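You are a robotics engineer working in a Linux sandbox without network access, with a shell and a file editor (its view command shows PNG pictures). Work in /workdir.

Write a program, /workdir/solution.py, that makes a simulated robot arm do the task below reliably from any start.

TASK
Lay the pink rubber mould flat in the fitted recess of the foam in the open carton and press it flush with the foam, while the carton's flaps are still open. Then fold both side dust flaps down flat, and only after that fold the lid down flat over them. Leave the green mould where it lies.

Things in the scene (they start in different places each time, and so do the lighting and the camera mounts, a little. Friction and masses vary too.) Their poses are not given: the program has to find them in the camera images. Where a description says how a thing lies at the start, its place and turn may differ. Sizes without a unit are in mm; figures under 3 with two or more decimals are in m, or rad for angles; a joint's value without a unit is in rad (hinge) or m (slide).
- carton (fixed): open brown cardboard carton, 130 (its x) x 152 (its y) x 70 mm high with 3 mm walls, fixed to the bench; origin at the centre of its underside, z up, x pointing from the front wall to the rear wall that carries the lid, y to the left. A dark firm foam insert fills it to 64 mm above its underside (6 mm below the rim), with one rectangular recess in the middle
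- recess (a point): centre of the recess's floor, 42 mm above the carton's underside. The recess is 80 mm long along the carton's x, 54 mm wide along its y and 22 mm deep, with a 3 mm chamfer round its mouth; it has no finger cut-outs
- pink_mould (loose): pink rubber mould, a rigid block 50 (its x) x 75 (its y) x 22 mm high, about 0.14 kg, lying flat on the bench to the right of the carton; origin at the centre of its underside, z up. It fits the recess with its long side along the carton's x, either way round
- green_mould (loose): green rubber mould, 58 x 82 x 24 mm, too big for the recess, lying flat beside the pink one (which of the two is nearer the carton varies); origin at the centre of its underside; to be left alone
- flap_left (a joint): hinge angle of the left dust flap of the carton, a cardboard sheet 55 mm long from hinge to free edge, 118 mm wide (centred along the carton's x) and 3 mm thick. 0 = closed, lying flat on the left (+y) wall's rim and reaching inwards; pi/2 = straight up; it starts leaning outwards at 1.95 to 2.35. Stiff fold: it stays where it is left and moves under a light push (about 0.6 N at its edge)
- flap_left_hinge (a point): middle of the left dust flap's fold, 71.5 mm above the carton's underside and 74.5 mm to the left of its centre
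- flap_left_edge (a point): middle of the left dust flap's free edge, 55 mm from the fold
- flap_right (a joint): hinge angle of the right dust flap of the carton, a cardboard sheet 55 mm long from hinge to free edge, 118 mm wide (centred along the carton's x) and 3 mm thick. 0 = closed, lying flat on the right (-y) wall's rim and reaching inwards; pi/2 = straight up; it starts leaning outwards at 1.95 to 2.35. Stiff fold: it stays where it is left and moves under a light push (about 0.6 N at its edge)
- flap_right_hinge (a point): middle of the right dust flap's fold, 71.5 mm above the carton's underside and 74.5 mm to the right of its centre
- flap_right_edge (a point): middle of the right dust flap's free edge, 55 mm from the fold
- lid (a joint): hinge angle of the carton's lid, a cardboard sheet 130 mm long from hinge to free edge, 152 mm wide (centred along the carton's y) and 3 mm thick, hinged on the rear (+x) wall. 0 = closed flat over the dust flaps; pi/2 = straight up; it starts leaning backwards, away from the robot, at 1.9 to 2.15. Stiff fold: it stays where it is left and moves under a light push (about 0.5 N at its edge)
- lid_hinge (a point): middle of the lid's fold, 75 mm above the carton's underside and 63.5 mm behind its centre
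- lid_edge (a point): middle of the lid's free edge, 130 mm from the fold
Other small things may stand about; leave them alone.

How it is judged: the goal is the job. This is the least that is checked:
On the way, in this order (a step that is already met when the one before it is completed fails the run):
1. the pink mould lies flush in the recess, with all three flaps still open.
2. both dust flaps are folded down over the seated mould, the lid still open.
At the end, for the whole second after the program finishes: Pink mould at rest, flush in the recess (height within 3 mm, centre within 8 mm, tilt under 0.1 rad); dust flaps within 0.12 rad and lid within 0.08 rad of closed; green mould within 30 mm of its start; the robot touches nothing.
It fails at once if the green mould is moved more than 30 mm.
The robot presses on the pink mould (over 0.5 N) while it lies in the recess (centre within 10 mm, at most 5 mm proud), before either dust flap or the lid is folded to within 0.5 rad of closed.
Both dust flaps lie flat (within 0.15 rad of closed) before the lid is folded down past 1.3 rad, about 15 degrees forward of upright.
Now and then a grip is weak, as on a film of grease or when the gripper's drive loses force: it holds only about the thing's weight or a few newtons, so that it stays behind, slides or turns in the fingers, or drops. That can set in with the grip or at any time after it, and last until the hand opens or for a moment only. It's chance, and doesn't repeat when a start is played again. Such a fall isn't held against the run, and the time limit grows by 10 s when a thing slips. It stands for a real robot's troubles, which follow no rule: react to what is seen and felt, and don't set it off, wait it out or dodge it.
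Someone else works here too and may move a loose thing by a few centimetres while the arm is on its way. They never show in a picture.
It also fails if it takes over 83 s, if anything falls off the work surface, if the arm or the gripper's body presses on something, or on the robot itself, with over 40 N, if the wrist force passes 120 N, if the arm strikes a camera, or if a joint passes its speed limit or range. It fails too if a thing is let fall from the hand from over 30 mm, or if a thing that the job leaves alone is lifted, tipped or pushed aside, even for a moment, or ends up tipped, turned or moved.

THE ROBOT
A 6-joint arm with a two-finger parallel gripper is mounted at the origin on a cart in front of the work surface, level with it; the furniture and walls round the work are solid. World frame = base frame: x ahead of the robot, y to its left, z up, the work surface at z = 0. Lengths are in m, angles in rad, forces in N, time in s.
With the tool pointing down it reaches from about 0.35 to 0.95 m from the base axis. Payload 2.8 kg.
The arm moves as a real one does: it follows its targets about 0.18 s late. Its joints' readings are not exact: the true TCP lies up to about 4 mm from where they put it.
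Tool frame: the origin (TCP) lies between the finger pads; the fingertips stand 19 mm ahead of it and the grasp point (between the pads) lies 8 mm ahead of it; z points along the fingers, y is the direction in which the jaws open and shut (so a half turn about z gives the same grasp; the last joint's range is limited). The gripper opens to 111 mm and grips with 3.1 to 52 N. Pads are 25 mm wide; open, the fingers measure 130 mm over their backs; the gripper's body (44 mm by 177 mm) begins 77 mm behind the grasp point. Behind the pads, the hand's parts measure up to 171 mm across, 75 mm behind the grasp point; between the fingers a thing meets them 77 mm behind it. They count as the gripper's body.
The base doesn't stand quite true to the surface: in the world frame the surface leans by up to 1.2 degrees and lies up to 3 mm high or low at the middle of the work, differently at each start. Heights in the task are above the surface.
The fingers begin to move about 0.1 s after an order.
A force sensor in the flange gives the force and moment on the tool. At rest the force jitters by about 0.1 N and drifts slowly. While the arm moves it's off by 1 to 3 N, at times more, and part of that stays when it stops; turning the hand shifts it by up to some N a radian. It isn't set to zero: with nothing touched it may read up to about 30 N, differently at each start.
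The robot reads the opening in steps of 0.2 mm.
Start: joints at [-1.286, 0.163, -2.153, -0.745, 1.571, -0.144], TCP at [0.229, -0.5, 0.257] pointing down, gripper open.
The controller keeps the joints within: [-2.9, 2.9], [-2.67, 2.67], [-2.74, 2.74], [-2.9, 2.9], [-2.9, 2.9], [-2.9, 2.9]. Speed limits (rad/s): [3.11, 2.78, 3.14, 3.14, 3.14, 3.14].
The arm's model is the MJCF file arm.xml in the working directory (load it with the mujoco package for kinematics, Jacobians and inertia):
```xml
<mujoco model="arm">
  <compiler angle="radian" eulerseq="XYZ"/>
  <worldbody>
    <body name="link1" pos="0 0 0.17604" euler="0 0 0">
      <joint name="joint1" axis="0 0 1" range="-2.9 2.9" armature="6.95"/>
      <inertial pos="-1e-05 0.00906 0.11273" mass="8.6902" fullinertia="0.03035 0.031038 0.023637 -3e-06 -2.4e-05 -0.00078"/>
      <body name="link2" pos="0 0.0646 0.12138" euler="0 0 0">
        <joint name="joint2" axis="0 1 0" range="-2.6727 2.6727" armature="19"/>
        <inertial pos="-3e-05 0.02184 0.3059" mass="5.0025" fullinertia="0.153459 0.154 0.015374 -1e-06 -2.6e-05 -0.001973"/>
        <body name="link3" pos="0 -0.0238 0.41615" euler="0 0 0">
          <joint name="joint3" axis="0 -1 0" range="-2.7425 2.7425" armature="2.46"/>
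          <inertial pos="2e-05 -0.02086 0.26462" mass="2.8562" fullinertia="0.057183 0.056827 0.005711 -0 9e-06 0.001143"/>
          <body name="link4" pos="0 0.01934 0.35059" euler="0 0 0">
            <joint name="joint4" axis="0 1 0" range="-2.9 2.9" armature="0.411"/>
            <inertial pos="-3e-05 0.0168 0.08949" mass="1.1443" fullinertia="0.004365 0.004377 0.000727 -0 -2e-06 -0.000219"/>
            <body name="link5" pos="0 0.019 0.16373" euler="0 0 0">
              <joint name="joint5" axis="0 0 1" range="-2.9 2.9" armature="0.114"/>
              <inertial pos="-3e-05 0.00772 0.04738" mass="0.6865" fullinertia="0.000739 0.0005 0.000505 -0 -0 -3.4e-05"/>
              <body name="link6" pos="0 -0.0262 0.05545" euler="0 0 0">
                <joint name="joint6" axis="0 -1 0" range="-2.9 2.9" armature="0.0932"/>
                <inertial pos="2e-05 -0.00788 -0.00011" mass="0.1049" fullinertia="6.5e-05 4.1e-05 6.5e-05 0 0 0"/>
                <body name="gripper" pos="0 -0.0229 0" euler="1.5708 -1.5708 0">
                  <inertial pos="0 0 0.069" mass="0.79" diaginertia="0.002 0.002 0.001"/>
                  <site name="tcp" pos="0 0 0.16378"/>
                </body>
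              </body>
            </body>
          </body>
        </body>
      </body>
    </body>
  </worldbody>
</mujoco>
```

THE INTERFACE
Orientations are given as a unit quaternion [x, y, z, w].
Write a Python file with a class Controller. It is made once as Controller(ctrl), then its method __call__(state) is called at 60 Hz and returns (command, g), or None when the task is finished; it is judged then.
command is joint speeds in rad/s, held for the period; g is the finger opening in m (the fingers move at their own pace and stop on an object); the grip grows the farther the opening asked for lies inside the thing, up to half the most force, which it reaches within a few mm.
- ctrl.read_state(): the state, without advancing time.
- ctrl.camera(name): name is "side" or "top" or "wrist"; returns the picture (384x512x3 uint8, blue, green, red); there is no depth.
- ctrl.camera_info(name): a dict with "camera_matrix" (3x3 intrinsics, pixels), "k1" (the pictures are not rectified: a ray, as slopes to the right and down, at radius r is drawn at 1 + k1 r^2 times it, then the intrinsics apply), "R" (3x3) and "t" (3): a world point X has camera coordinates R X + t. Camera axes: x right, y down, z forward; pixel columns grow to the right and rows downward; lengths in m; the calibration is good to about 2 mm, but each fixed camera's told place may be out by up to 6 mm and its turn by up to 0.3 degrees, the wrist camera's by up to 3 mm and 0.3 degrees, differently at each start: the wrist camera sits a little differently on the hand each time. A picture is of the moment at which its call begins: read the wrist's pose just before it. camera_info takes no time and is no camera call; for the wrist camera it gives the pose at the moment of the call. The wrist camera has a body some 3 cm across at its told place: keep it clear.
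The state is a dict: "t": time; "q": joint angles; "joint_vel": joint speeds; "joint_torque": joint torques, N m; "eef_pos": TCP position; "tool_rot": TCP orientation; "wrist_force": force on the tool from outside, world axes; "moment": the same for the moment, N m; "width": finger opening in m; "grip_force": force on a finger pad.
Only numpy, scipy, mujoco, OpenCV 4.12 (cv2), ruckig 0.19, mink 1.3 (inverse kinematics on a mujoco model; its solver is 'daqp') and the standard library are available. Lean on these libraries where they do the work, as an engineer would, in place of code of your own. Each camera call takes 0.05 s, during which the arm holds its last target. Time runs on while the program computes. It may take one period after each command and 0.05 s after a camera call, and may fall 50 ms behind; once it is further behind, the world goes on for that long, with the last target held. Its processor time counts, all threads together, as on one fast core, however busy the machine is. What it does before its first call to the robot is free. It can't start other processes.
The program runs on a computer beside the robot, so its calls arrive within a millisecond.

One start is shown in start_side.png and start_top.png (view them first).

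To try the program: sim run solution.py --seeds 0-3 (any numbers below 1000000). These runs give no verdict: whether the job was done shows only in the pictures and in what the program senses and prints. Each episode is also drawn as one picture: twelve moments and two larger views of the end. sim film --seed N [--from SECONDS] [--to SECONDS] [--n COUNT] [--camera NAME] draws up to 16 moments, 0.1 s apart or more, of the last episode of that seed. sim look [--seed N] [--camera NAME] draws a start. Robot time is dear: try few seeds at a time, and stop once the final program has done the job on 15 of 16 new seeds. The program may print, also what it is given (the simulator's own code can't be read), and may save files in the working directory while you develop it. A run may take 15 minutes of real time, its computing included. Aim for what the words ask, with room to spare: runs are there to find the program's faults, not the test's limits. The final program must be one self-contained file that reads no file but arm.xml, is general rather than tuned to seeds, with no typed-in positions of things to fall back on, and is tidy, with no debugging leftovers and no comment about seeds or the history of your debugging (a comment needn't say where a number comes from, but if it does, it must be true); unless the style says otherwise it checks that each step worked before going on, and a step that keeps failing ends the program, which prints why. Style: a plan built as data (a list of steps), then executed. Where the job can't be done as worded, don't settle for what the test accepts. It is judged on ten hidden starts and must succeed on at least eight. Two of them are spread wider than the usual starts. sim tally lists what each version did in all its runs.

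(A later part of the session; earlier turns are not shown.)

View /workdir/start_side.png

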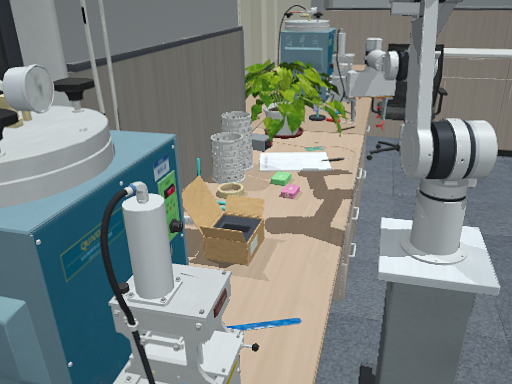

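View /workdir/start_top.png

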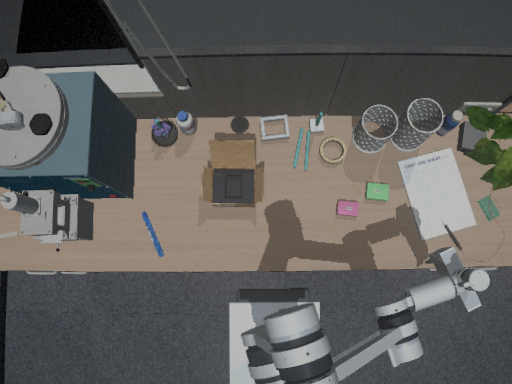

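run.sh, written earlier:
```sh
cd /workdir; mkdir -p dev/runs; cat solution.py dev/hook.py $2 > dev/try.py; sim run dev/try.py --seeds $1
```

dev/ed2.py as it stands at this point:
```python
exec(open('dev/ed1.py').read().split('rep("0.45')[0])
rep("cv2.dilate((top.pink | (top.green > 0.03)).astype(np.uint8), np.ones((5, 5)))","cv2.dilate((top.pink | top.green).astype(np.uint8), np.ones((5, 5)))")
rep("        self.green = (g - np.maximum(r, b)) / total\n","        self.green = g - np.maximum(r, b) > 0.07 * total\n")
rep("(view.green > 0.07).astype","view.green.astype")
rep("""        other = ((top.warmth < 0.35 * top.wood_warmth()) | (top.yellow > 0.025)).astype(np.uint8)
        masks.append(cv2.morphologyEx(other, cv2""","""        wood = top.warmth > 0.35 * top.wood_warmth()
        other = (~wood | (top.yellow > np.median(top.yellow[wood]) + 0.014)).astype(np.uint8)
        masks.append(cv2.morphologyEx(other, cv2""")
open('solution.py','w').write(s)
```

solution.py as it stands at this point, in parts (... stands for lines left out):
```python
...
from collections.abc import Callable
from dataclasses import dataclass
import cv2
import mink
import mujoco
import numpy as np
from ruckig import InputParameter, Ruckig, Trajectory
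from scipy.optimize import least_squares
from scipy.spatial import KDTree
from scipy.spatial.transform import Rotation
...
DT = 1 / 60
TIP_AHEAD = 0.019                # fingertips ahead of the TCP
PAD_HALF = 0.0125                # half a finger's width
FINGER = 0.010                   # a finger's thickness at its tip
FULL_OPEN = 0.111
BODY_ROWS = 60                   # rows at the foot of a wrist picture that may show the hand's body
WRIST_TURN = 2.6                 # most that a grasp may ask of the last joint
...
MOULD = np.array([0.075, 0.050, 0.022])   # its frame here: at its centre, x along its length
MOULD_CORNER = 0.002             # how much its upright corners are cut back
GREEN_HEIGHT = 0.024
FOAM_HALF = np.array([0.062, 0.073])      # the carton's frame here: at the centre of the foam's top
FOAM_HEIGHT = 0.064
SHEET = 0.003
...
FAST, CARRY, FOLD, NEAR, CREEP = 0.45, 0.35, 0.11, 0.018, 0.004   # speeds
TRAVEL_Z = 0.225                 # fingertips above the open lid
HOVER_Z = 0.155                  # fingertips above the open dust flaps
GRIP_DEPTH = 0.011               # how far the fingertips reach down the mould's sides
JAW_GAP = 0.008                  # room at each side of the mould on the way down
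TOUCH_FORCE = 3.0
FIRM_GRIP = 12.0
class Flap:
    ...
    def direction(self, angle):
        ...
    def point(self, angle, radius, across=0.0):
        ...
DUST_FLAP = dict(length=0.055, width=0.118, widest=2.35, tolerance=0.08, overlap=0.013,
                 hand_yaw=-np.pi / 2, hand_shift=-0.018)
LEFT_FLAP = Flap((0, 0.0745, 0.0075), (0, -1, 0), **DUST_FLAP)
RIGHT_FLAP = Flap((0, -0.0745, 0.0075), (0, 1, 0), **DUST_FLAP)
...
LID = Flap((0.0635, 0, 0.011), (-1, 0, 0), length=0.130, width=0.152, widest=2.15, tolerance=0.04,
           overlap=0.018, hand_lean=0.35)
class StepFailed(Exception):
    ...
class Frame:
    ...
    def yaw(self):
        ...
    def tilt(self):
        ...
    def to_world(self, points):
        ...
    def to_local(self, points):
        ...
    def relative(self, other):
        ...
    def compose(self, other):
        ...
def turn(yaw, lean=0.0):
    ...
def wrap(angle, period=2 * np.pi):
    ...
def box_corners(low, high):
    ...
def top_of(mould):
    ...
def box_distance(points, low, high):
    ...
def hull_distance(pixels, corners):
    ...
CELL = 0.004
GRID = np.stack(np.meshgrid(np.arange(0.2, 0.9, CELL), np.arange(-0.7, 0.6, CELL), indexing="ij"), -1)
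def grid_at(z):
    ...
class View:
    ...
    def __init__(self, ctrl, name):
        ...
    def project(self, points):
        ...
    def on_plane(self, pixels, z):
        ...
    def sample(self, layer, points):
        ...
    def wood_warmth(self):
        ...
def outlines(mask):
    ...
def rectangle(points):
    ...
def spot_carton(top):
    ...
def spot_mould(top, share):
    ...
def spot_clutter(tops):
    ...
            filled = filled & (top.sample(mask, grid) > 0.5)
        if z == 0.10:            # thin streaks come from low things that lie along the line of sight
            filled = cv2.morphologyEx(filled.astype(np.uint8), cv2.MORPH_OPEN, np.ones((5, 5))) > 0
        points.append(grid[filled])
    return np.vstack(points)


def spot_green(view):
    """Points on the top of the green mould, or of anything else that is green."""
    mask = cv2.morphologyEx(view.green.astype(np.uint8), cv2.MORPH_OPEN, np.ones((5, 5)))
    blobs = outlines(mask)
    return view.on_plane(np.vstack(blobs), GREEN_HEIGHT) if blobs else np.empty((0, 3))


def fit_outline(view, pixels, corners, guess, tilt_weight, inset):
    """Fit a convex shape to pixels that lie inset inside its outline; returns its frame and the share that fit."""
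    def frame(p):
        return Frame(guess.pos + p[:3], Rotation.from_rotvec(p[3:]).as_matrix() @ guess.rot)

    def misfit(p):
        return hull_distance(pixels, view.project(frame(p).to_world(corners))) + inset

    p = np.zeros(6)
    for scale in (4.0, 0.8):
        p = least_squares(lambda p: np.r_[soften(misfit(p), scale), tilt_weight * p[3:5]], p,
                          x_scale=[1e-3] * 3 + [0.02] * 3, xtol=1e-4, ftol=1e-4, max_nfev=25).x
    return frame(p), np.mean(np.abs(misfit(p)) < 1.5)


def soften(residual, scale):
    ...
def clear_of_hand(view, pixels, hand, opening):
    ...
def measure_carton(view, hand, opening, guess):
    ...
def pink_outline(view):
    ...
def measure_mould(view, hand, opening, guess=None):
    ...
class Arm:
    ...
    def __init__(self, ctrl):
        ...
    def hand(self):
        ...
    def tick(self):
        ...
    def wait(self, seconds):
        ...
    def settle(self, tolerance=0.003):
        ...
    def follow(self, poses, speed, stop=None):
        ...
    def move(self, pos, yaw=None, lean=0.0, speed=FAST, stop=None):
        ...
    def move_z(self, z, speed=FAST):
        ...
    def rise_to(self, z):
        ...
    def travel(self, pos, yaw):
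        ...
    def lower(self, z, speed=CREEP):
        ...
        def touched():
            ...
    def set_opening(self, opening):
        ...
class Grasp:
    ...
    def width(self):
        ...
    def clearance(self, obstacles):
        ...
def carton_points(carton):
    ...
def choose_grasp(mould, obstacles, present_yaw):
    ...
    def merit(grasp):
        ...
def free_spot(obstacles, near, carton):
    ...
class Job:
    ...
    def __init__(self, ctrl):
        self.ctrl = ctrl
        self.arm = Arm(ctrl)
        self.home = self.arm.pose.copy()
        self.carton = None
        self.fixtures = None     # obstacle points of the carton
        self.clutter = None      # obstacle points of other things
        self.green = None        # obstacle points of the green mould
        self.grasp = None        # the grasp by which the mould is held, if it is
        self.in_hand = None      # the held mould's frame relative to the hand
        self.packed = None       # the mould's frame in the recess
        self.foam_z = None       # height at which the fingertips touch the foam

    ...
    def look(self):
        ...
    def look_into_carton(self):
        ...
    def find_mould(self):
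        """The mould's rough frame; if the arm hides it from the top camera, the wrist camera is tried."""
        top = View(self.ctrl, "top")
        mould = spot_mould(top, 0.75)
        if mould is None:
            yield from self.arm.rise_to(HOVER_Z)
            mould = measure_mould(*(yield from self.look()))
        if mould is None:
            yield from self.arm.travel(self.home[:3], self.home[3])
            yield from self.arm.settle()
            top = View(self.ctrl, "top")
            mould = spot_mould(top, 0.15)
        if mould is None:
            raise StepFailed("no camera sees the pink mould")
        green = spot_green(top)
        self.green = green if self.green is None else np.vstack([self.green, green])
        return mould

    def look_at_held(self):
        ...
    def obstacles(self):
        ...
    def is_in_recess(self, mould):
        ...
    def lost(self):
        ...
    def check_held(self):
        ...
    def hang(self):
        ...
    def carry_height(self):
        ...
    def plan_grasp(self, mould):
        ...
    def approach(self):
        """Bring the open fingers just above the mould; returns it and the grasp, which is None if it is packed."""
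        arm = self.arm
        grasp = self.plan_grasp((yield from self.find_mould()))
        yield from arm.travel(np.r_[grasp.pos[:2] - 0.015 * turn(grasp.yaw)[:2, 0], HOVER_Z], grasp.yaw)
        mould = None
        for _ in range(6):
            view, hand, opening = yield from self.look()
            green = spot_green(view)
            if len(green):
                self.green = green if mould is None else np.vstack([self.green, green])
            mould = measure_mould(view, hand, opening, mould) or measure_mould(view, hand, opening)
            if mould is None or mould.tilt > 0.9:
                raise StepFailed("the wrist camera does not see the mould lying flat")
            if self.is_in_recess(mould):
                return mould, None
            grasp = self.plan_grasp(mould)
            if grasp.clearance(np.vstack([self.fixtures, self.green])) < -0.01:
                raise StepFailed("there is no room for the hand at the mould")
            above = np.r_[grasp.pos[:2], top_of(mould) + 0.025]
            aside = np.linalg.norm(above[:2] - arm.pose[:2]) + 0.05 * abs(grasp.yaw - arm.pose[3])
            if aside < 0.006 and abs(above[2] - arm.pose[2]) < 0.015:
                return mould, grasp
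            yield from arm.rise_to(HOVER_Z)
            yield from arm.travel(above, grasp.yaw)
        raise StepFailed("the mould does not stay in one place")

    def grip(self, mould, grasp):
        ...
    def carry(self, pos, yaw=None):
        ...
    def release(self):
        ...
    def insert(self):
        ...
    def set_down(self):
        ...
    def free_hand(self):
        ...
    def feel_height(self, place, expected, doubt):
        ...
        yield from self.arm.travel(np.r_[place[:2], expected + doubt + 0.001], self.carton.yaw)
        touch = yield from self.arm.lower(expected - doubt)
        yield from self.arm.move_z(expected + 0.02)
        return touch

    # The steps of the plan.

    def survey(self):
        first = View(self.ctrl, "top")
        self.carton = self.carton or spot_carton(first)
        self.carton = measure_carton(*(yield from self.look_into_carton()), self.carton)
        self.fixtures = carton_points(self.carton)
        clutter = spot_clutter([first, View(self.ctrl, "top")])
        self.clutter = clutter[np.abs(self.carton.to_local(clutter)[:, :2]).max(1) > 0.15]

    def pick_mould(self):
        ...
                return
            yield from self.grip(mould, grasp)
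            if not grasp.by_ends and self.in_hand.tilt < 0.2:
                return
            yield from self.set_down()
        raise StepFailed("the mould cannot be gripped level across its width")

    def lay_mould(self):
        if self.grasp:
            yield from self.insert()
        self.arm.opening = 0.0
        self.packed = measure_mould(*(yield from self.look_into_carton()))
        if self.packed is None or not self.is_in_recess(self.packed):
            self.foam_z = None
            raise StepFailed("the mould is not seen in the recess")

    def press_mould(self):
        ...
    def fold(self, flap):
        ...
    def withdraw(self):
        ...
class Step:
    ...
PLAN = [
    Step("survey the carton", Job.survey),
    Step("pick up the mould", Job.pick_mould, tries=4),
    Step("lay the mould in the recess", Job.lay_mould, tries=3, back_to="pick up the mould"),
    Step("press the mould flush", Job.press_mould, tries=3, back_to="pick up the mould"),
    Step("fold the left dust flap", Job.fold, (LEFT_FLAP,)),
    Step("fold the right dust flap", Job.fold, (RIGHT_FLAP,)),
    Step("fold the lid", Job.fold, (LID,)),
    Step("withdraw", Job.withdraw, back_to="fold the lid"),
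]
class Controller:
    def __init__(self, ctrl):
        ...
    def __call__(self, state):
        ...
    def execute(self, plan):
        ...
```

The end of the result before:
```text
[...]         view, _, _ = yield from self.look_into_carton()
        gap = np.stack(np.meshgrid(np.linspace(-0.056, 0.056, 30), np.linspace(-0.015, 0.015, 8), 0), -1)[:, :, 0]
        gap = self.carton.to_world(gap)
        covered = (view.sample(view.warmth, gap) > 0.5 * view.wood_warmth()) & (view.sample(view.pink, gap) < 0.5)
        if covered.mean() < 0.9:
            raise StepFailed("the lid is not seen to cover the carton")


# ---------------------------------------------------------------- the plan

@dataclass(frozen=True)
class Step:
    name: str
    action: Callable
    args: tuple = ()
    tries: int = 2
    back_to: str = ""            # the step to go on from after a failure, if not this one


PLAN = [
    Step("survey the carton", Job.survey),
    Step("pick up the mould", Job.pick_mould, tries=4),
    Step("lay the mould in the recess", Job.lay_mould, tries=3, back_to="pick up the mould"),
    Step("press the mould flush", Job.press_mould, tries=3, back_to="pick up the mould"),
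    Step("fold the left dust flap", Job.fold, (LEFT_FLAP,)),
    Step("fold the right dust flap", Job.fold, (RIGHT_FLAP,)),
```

```bash
cd /workdir; cat > dev/ed7.py <<'E'
exec(open('dev/ed1.py').read().split('rep("0.45')[0])
between("def spot_green","def fit_outline",'''def green_outline(view):
    """Pixels on the outline of the green mould, and of anything else that is green."""
    blobs = outlines(cv2.morphologyEx(view.green.astype(np.uint8), cv2.MORPH_OPEN, np.ones((5, 5))))
    return np.vstack(blobs)[:, 0].astype(float) if blobs else np.empty((0, 2))


''')
rep('''        green = spot_green(top)
        self.green = green if self.green is None else np.vstack([self.green, green])
''','''        green = green_outline(top)
        if len(green):
            self.green = np.vstack([self.green, top.on_plane(green, GREEN_HEIGHT)])
''')
rep('''            green = spot_green(view)
            if len(green):
                self.green = green if mould is None else np.vstack([self.green, green])
''','''            green = clear_of_hand(view, green_outline(view), hand, opening)
            if len(green):       # the wide first look replaces what was known, closer ones add to it
                points = view.on_plane(green, GREEN_HEIGHT)
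                self.green = points if mould is None else np.vstack([self.green, points])
''')
rep('''        self.fixtures = None     # obstacle points of the carton
        self.clutter = None      # obstacle points of other things
        self.green = None        # obstacle points of the green mould
''','''        # Obstacle points: of the carton, of the green mould and of other things.
        self.fixtures = self.green = self.clutter = np.empty((0, 3))
''')
rep('''    def survey(self):
''','''    def survey(self):
        """Measure the carton and map what stands about."""
''')
rep('''    def lay_mould(self):
''','''    def lay_mould(self):
        """Put the held mould in the recess and see that it lies there."""
''')
open('solution.py','w').write(s)
E
python dev/ed7.py; python -c "
import sys;sys.path.insert(0,'.')
from solution import *
print(hull_distance(np.empty((0,2)),np.array([[0,0],[1,0],[0,1.]])).shape, box_distance(np.empty((0,2)),[0,0],[1,1]).shape)"; sim run solution.py --seeds 1000-1003
```

```text
(0,) (0,)
seed 1000: ran (48.72 s, 0.15 s of it while the program computed)
  peaks (forces smoothed over 0.04 s; joint_speed as a share of its limit): {'wrist_N': 14.84, 'joint_speed': 0.62}; upsets: ['pink_mould was moved 30 mm at 0.8 s']
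  printed:
    done: the mould is packed and the carton is closed
seed 1001: ran (58.78 s, 0.12 s of it while the program computed)
  peaks (forces smoothed over 0.04 s; joint_speed as a share of its limit): {'wrist_N': 18.34, 'joint_speed': 0.64}; upsets: ['pink_mould was moved 31 mm at 5.4 s']
  printed:
    done: the mould is packed and the carton is closed
seed 1002: ran (48.94 s, 0.16 s of it while the program computed)
  peaks (forces smoothed over 0.04 s; joint_speed as a share of its limit): {'wrist_N': 16.02, 'joint_speed': 0.62}
  printed:
    done: the mould is packed and the carton is closed
seed 1003: ran (46.95 s, 0.15 s of it while the program computed)
  peaks (forces smoothed over 0.04 s; joint_speed as a share of its limit): {'wrist_N': 15.98, 'joint_speed': 0.62}; upsets: ['pink_mould was moved 34 mm at 5.0 s']
  printed:
    done: the mould is packed and the carton is closed
seed 1000 drawn, picture: /workdir/pics/film_22_1000.png
seed 1001 drawn, picture: /workdir/pics/film_22_1001.png
seed 1002 drawn, picture: /workdir/pics/film_22_1002.png
seed 1003 drawn, picture: /workdir/pics/film_22_1003.png
4 run
```

View /workdir/pics/film_22_1001.png

```bash
cd /workdir; sim film --seed 1000 --from 27 --to 48 --n 16 --camera wrist; sim run solution.py --seeds 1004-1009
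```

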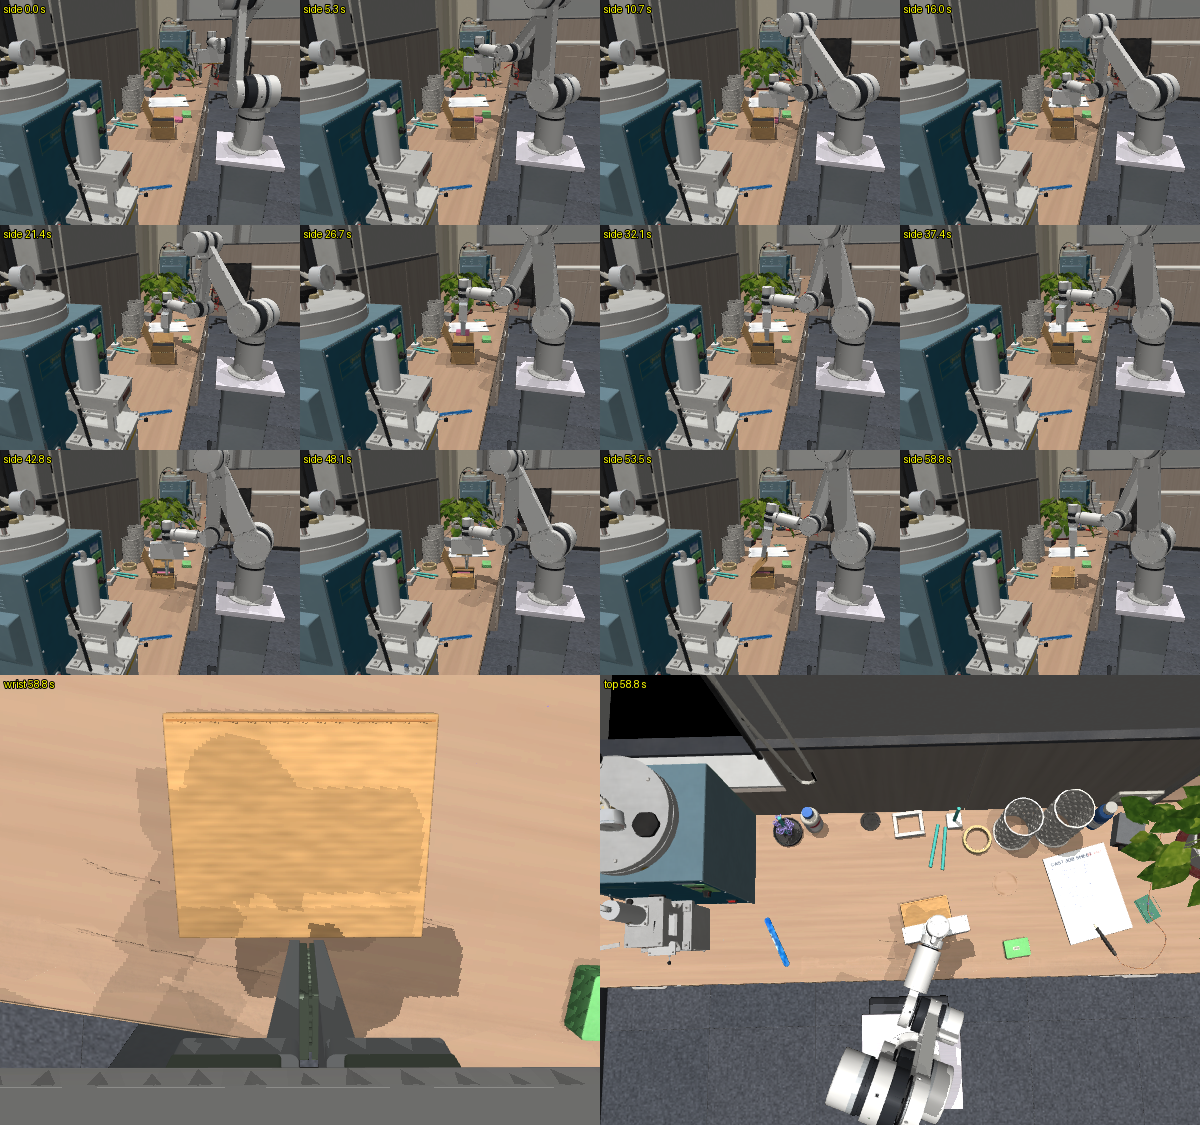

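```text
picture: /workdir/pics/part_0_1000.png
seed 1004: ran (45.73 s, 0.14 s of it while the program computed)
  peaks (forces smoothed over 0.04 s; joint_speed as a share of its limit): {'wrist_N': 17.42, 'joint_speed': 0.64}; upsets: ['pink_mould was moved 32 mm at 4.5 s']
  printed:
    done: the mould is packed and the carton is closed
seed 1005: ran (47.27 s, 0.2 s of it while the program computed)
  peaks (forces smoothed over 0.04 s; joint_speed as a share of its limit): {'wrist_N': 15.93, 'joint_speed': 0.63}
  printed:
    done: the mould is packed and the carton is closed
seed 1006: ran (58.32 s, 0.7 s of it while the program computed)
  peaks (forces smoothed over 0.04 s; joint_speed as a share of its limit): {'wrist_N': 12.41, 'joint_speed': 0.63}; upsets: ['pink_mould was moved 27 mm at 5.4 s']
  printed:
    press the mould flush: the mould is not flush with the foam
    done: the mould is packed and the carton is closed
seed 1007: ran (48.33 s, 0.61 s of it while the program computed)
  peaks (forces smoothed over 0.04 s; joint_speed as a share of its limit): {'wrist_N': 15.25, 'joint_speed': 0.62}; upsets: ['pink_mould was moved 19 mm at 5.2 s']
  printed:
    done: the mould is packed and the carton is closed
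seed 1008: ran (45.93 s, 0.1 s of it while the program computed)
  peaks (forces smoothed over 0.04 s; joint_speed as a share of its limit): {'wrist_N': 14.64, 'joint_speed': 0.65}; upsets: ['pink_mould was moved 19 mm at 4.8 s']
  printed:
    done: the mould is packed and the carton is closed
seed 1009: ran (54.4 s, 0.15 s of it while the program computed)
  peaks (forces smoothed over 0.04 s; joint_speed as a share of its limit): {'wrist_N': 14.25, 'joint_speed': 0.62}; upsets: ['pink_mould was moved 32 mm at 1.2 s']
  printed:
    pick up the mould: the mould slipped out of the hand
    done: the mould is packed and the carton is closed
seed 1004 drawn, picture: /workdir/pics/film_28_1004.png
seed 1005 drawn, picture: /workdir/pics/film_28_1005.png
seed 1006 drawn, picture: /workdir/pics/film_28_1006.png
seed 1007 drawn, picture: /workdir/pics/film_28_1007.png
seed 1008 drawn, picture: /workdir/pics/film_28_1008.png
seed 1009 drawn, picture: /workdir/pics/film_28_1009.png
6 run
```

View /workdir/pics/part_0_1000.png

```bash
cd /workdir; sim film --seed 1006 --from 15 --to 37 --n 16 --camera wrist; cp $(ls -t pics/part* | head -1) pics/m2.png; bash dev/run.sh 1006 | grep -v "in hand"
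```

View /workdir/pics/m2.png

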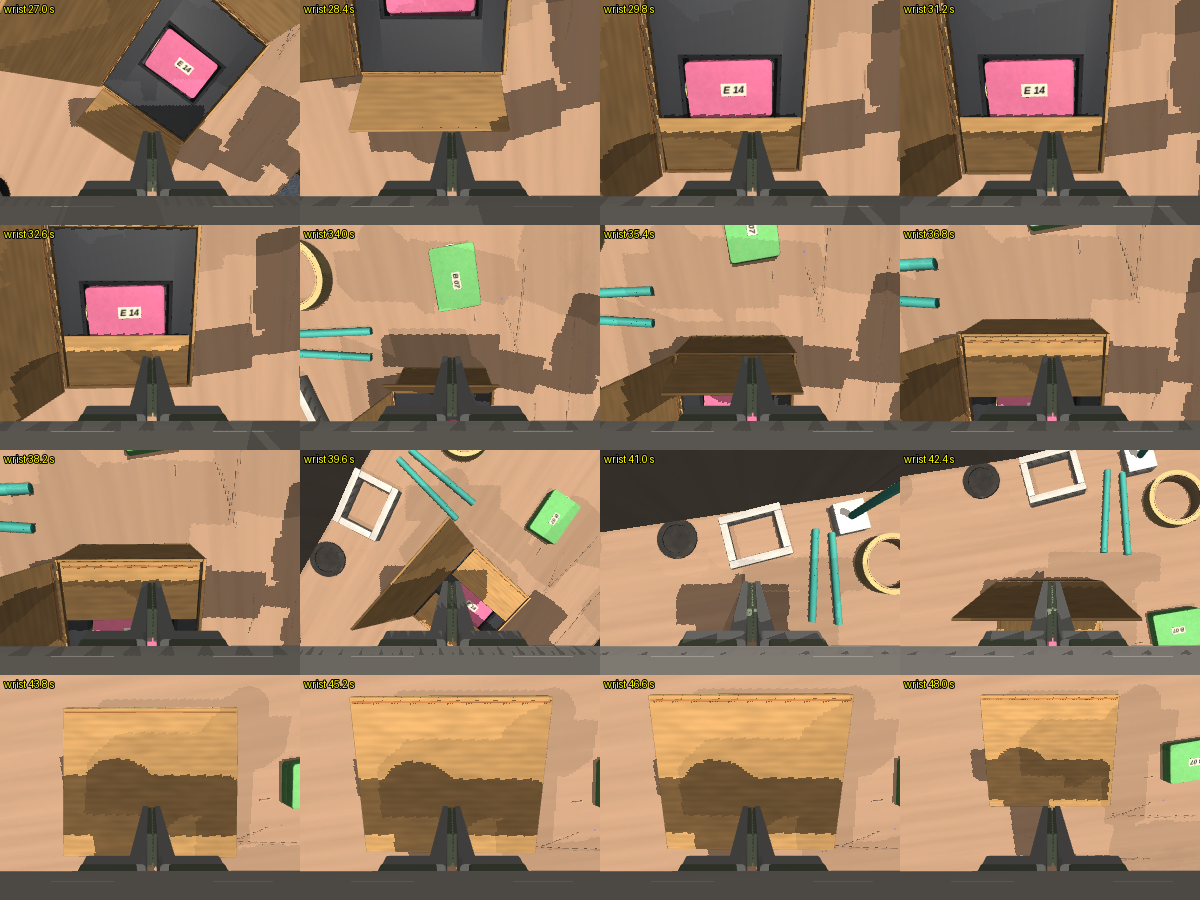

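```text
picture: /workdir/pics/part_1_1006.png
seed 1006: ran (58.26 s, 0.51 s of it while the program computed)
  peaks (forces smoothed over 0.04 s; joint_speed as a share of its limit): {'wrist_N': 13.02, 'joint_speed': 0.63}; upsets: ['pink_mould was moved 27 mm at 5.4 s']
  printed:
      3.2 fit 1 [0.4796 0.0587 0.0629] yaw -0.130 tilt 0.001 share 1.00
      6.4 fit 4 [ 0.5881 -0.2691  0.0035] yaw -1.512 tilt 0.004 share 1.00
      7.9 fit 5 [ 0.5877 -0.269   0.0041] yaw -1.513 tilt 0.002 share 1.00
      9.9 lower 0.0212..0.0041 None F [-0.4 -1.  -1.1]
     10.3 fit 6 [ 0.5878 -0.2684  0.001 ] yaw -1.498 tilt 0.153 share 0.93
     10.3 fit 6 [ 0.5878 -0.2684  0.001 ] yaw -1.498 tilt 0.153 share 0.92
     10.3 fit 6 [ 0.5878 -0.2684  0.001 ] yaw -1.498 tilt 0.153 share 0.93
     10.3 fit 6 [ 0.5877 -0.2684  0.001 ] yaw -1.498 tilt 0.153 share 0.93
     10.3 fit 6 [ 0.5878 -0.2684  0.001 ] yaw -1.498 tilt 0.154 share 0.93
     11.2 fit 7 [ 0.5891 -0.2692  0.0207] yaw -1.503 tilt 0.159 share 0.88
     11.2 fit 7 [ 0.5891 -0.2692  0.0207] yaw -1.503 tilt 0.159 share 0.89
     11.2 fit 7 [ 0.5891 -0.2692  0.0207] yaw -1.503 tilt 0.159 share 0.88
     11.2 fit 7 [ 0.589  -0.2692  0.0207] yaw -1.503 tilt 0.159 share 0.88
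     11.2 fit 7 [ 0.5891 -0.2692  0.0207] yaw -1.503 tilt 0.159 share 0.88
     15.5 fit 8 [0.4803 0.0581 0.0973] yaw -0.106 tilt 0.161 share 0.94
     15.5 fit 8 [0.4803 0.0581 0.0973] yaw -0.106 tilt 0.161 share 0.94
     15.5 fit 8 [0.4803 0.0581 0.0973] yaw -0.106 tilt 0.161 share 0.94
     15.5 fit 8 [0.4803 0.0581 0.0973] yaw -0.106 tilt 0.161 share 0.94
     15.5 fit 8 [0.4803 0.0581 0.0973] yaw -0.106 tilt 0.161 share 0.94
     19.5 lower 0.0870..0.0559 0.071 F [-1.2 -2.1  6.3]
     21.2 fit 9 [0.4791 0.0592 0.0511] yaw -0.091 tilt 0.002 share 1.00
     24.8 lower 0.0750..0.0680 None F [-0.3 -0.3 -2.1]
    press the mould flush: the mould is not flush with the foam
     26.1 fit 11 [0.4794 0.0586 0.0548] yaw -0.078 tilt 0.001 share 0.99
     26.8 fit 12 [0.4795 0.059  0.0525] yaw -0.085 tilt 0.000 share 0.99
     27.9 fit 13 [0.4791 0.0592 0.051 ] yaw -0.092 tilt 0.001 share 1.00
     31.4 lower 0.0709..0.0559 0.0666 F [-7.5 -0.4 11. ]
     34.8 lower 0.0706..0.0636 0.0658 F [-4.6  0.1  9. ]
     41.5 lower 0.0796..0.0716 0.0753 F [-4.5 -1.8  8.3]
     47.6 lower 0.0796..0.0716 0.0737 F [-2.4  2.4  6.3]
     56.0 lower 0.0831..0.0751 0.0778 F [-2.4 -0.9  6. ]
    done: the mould is packed and the carton is closed
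    saved 15
seed 1006 drawn, picture: /workdir/pics/film_29_1006.png
1 run
```

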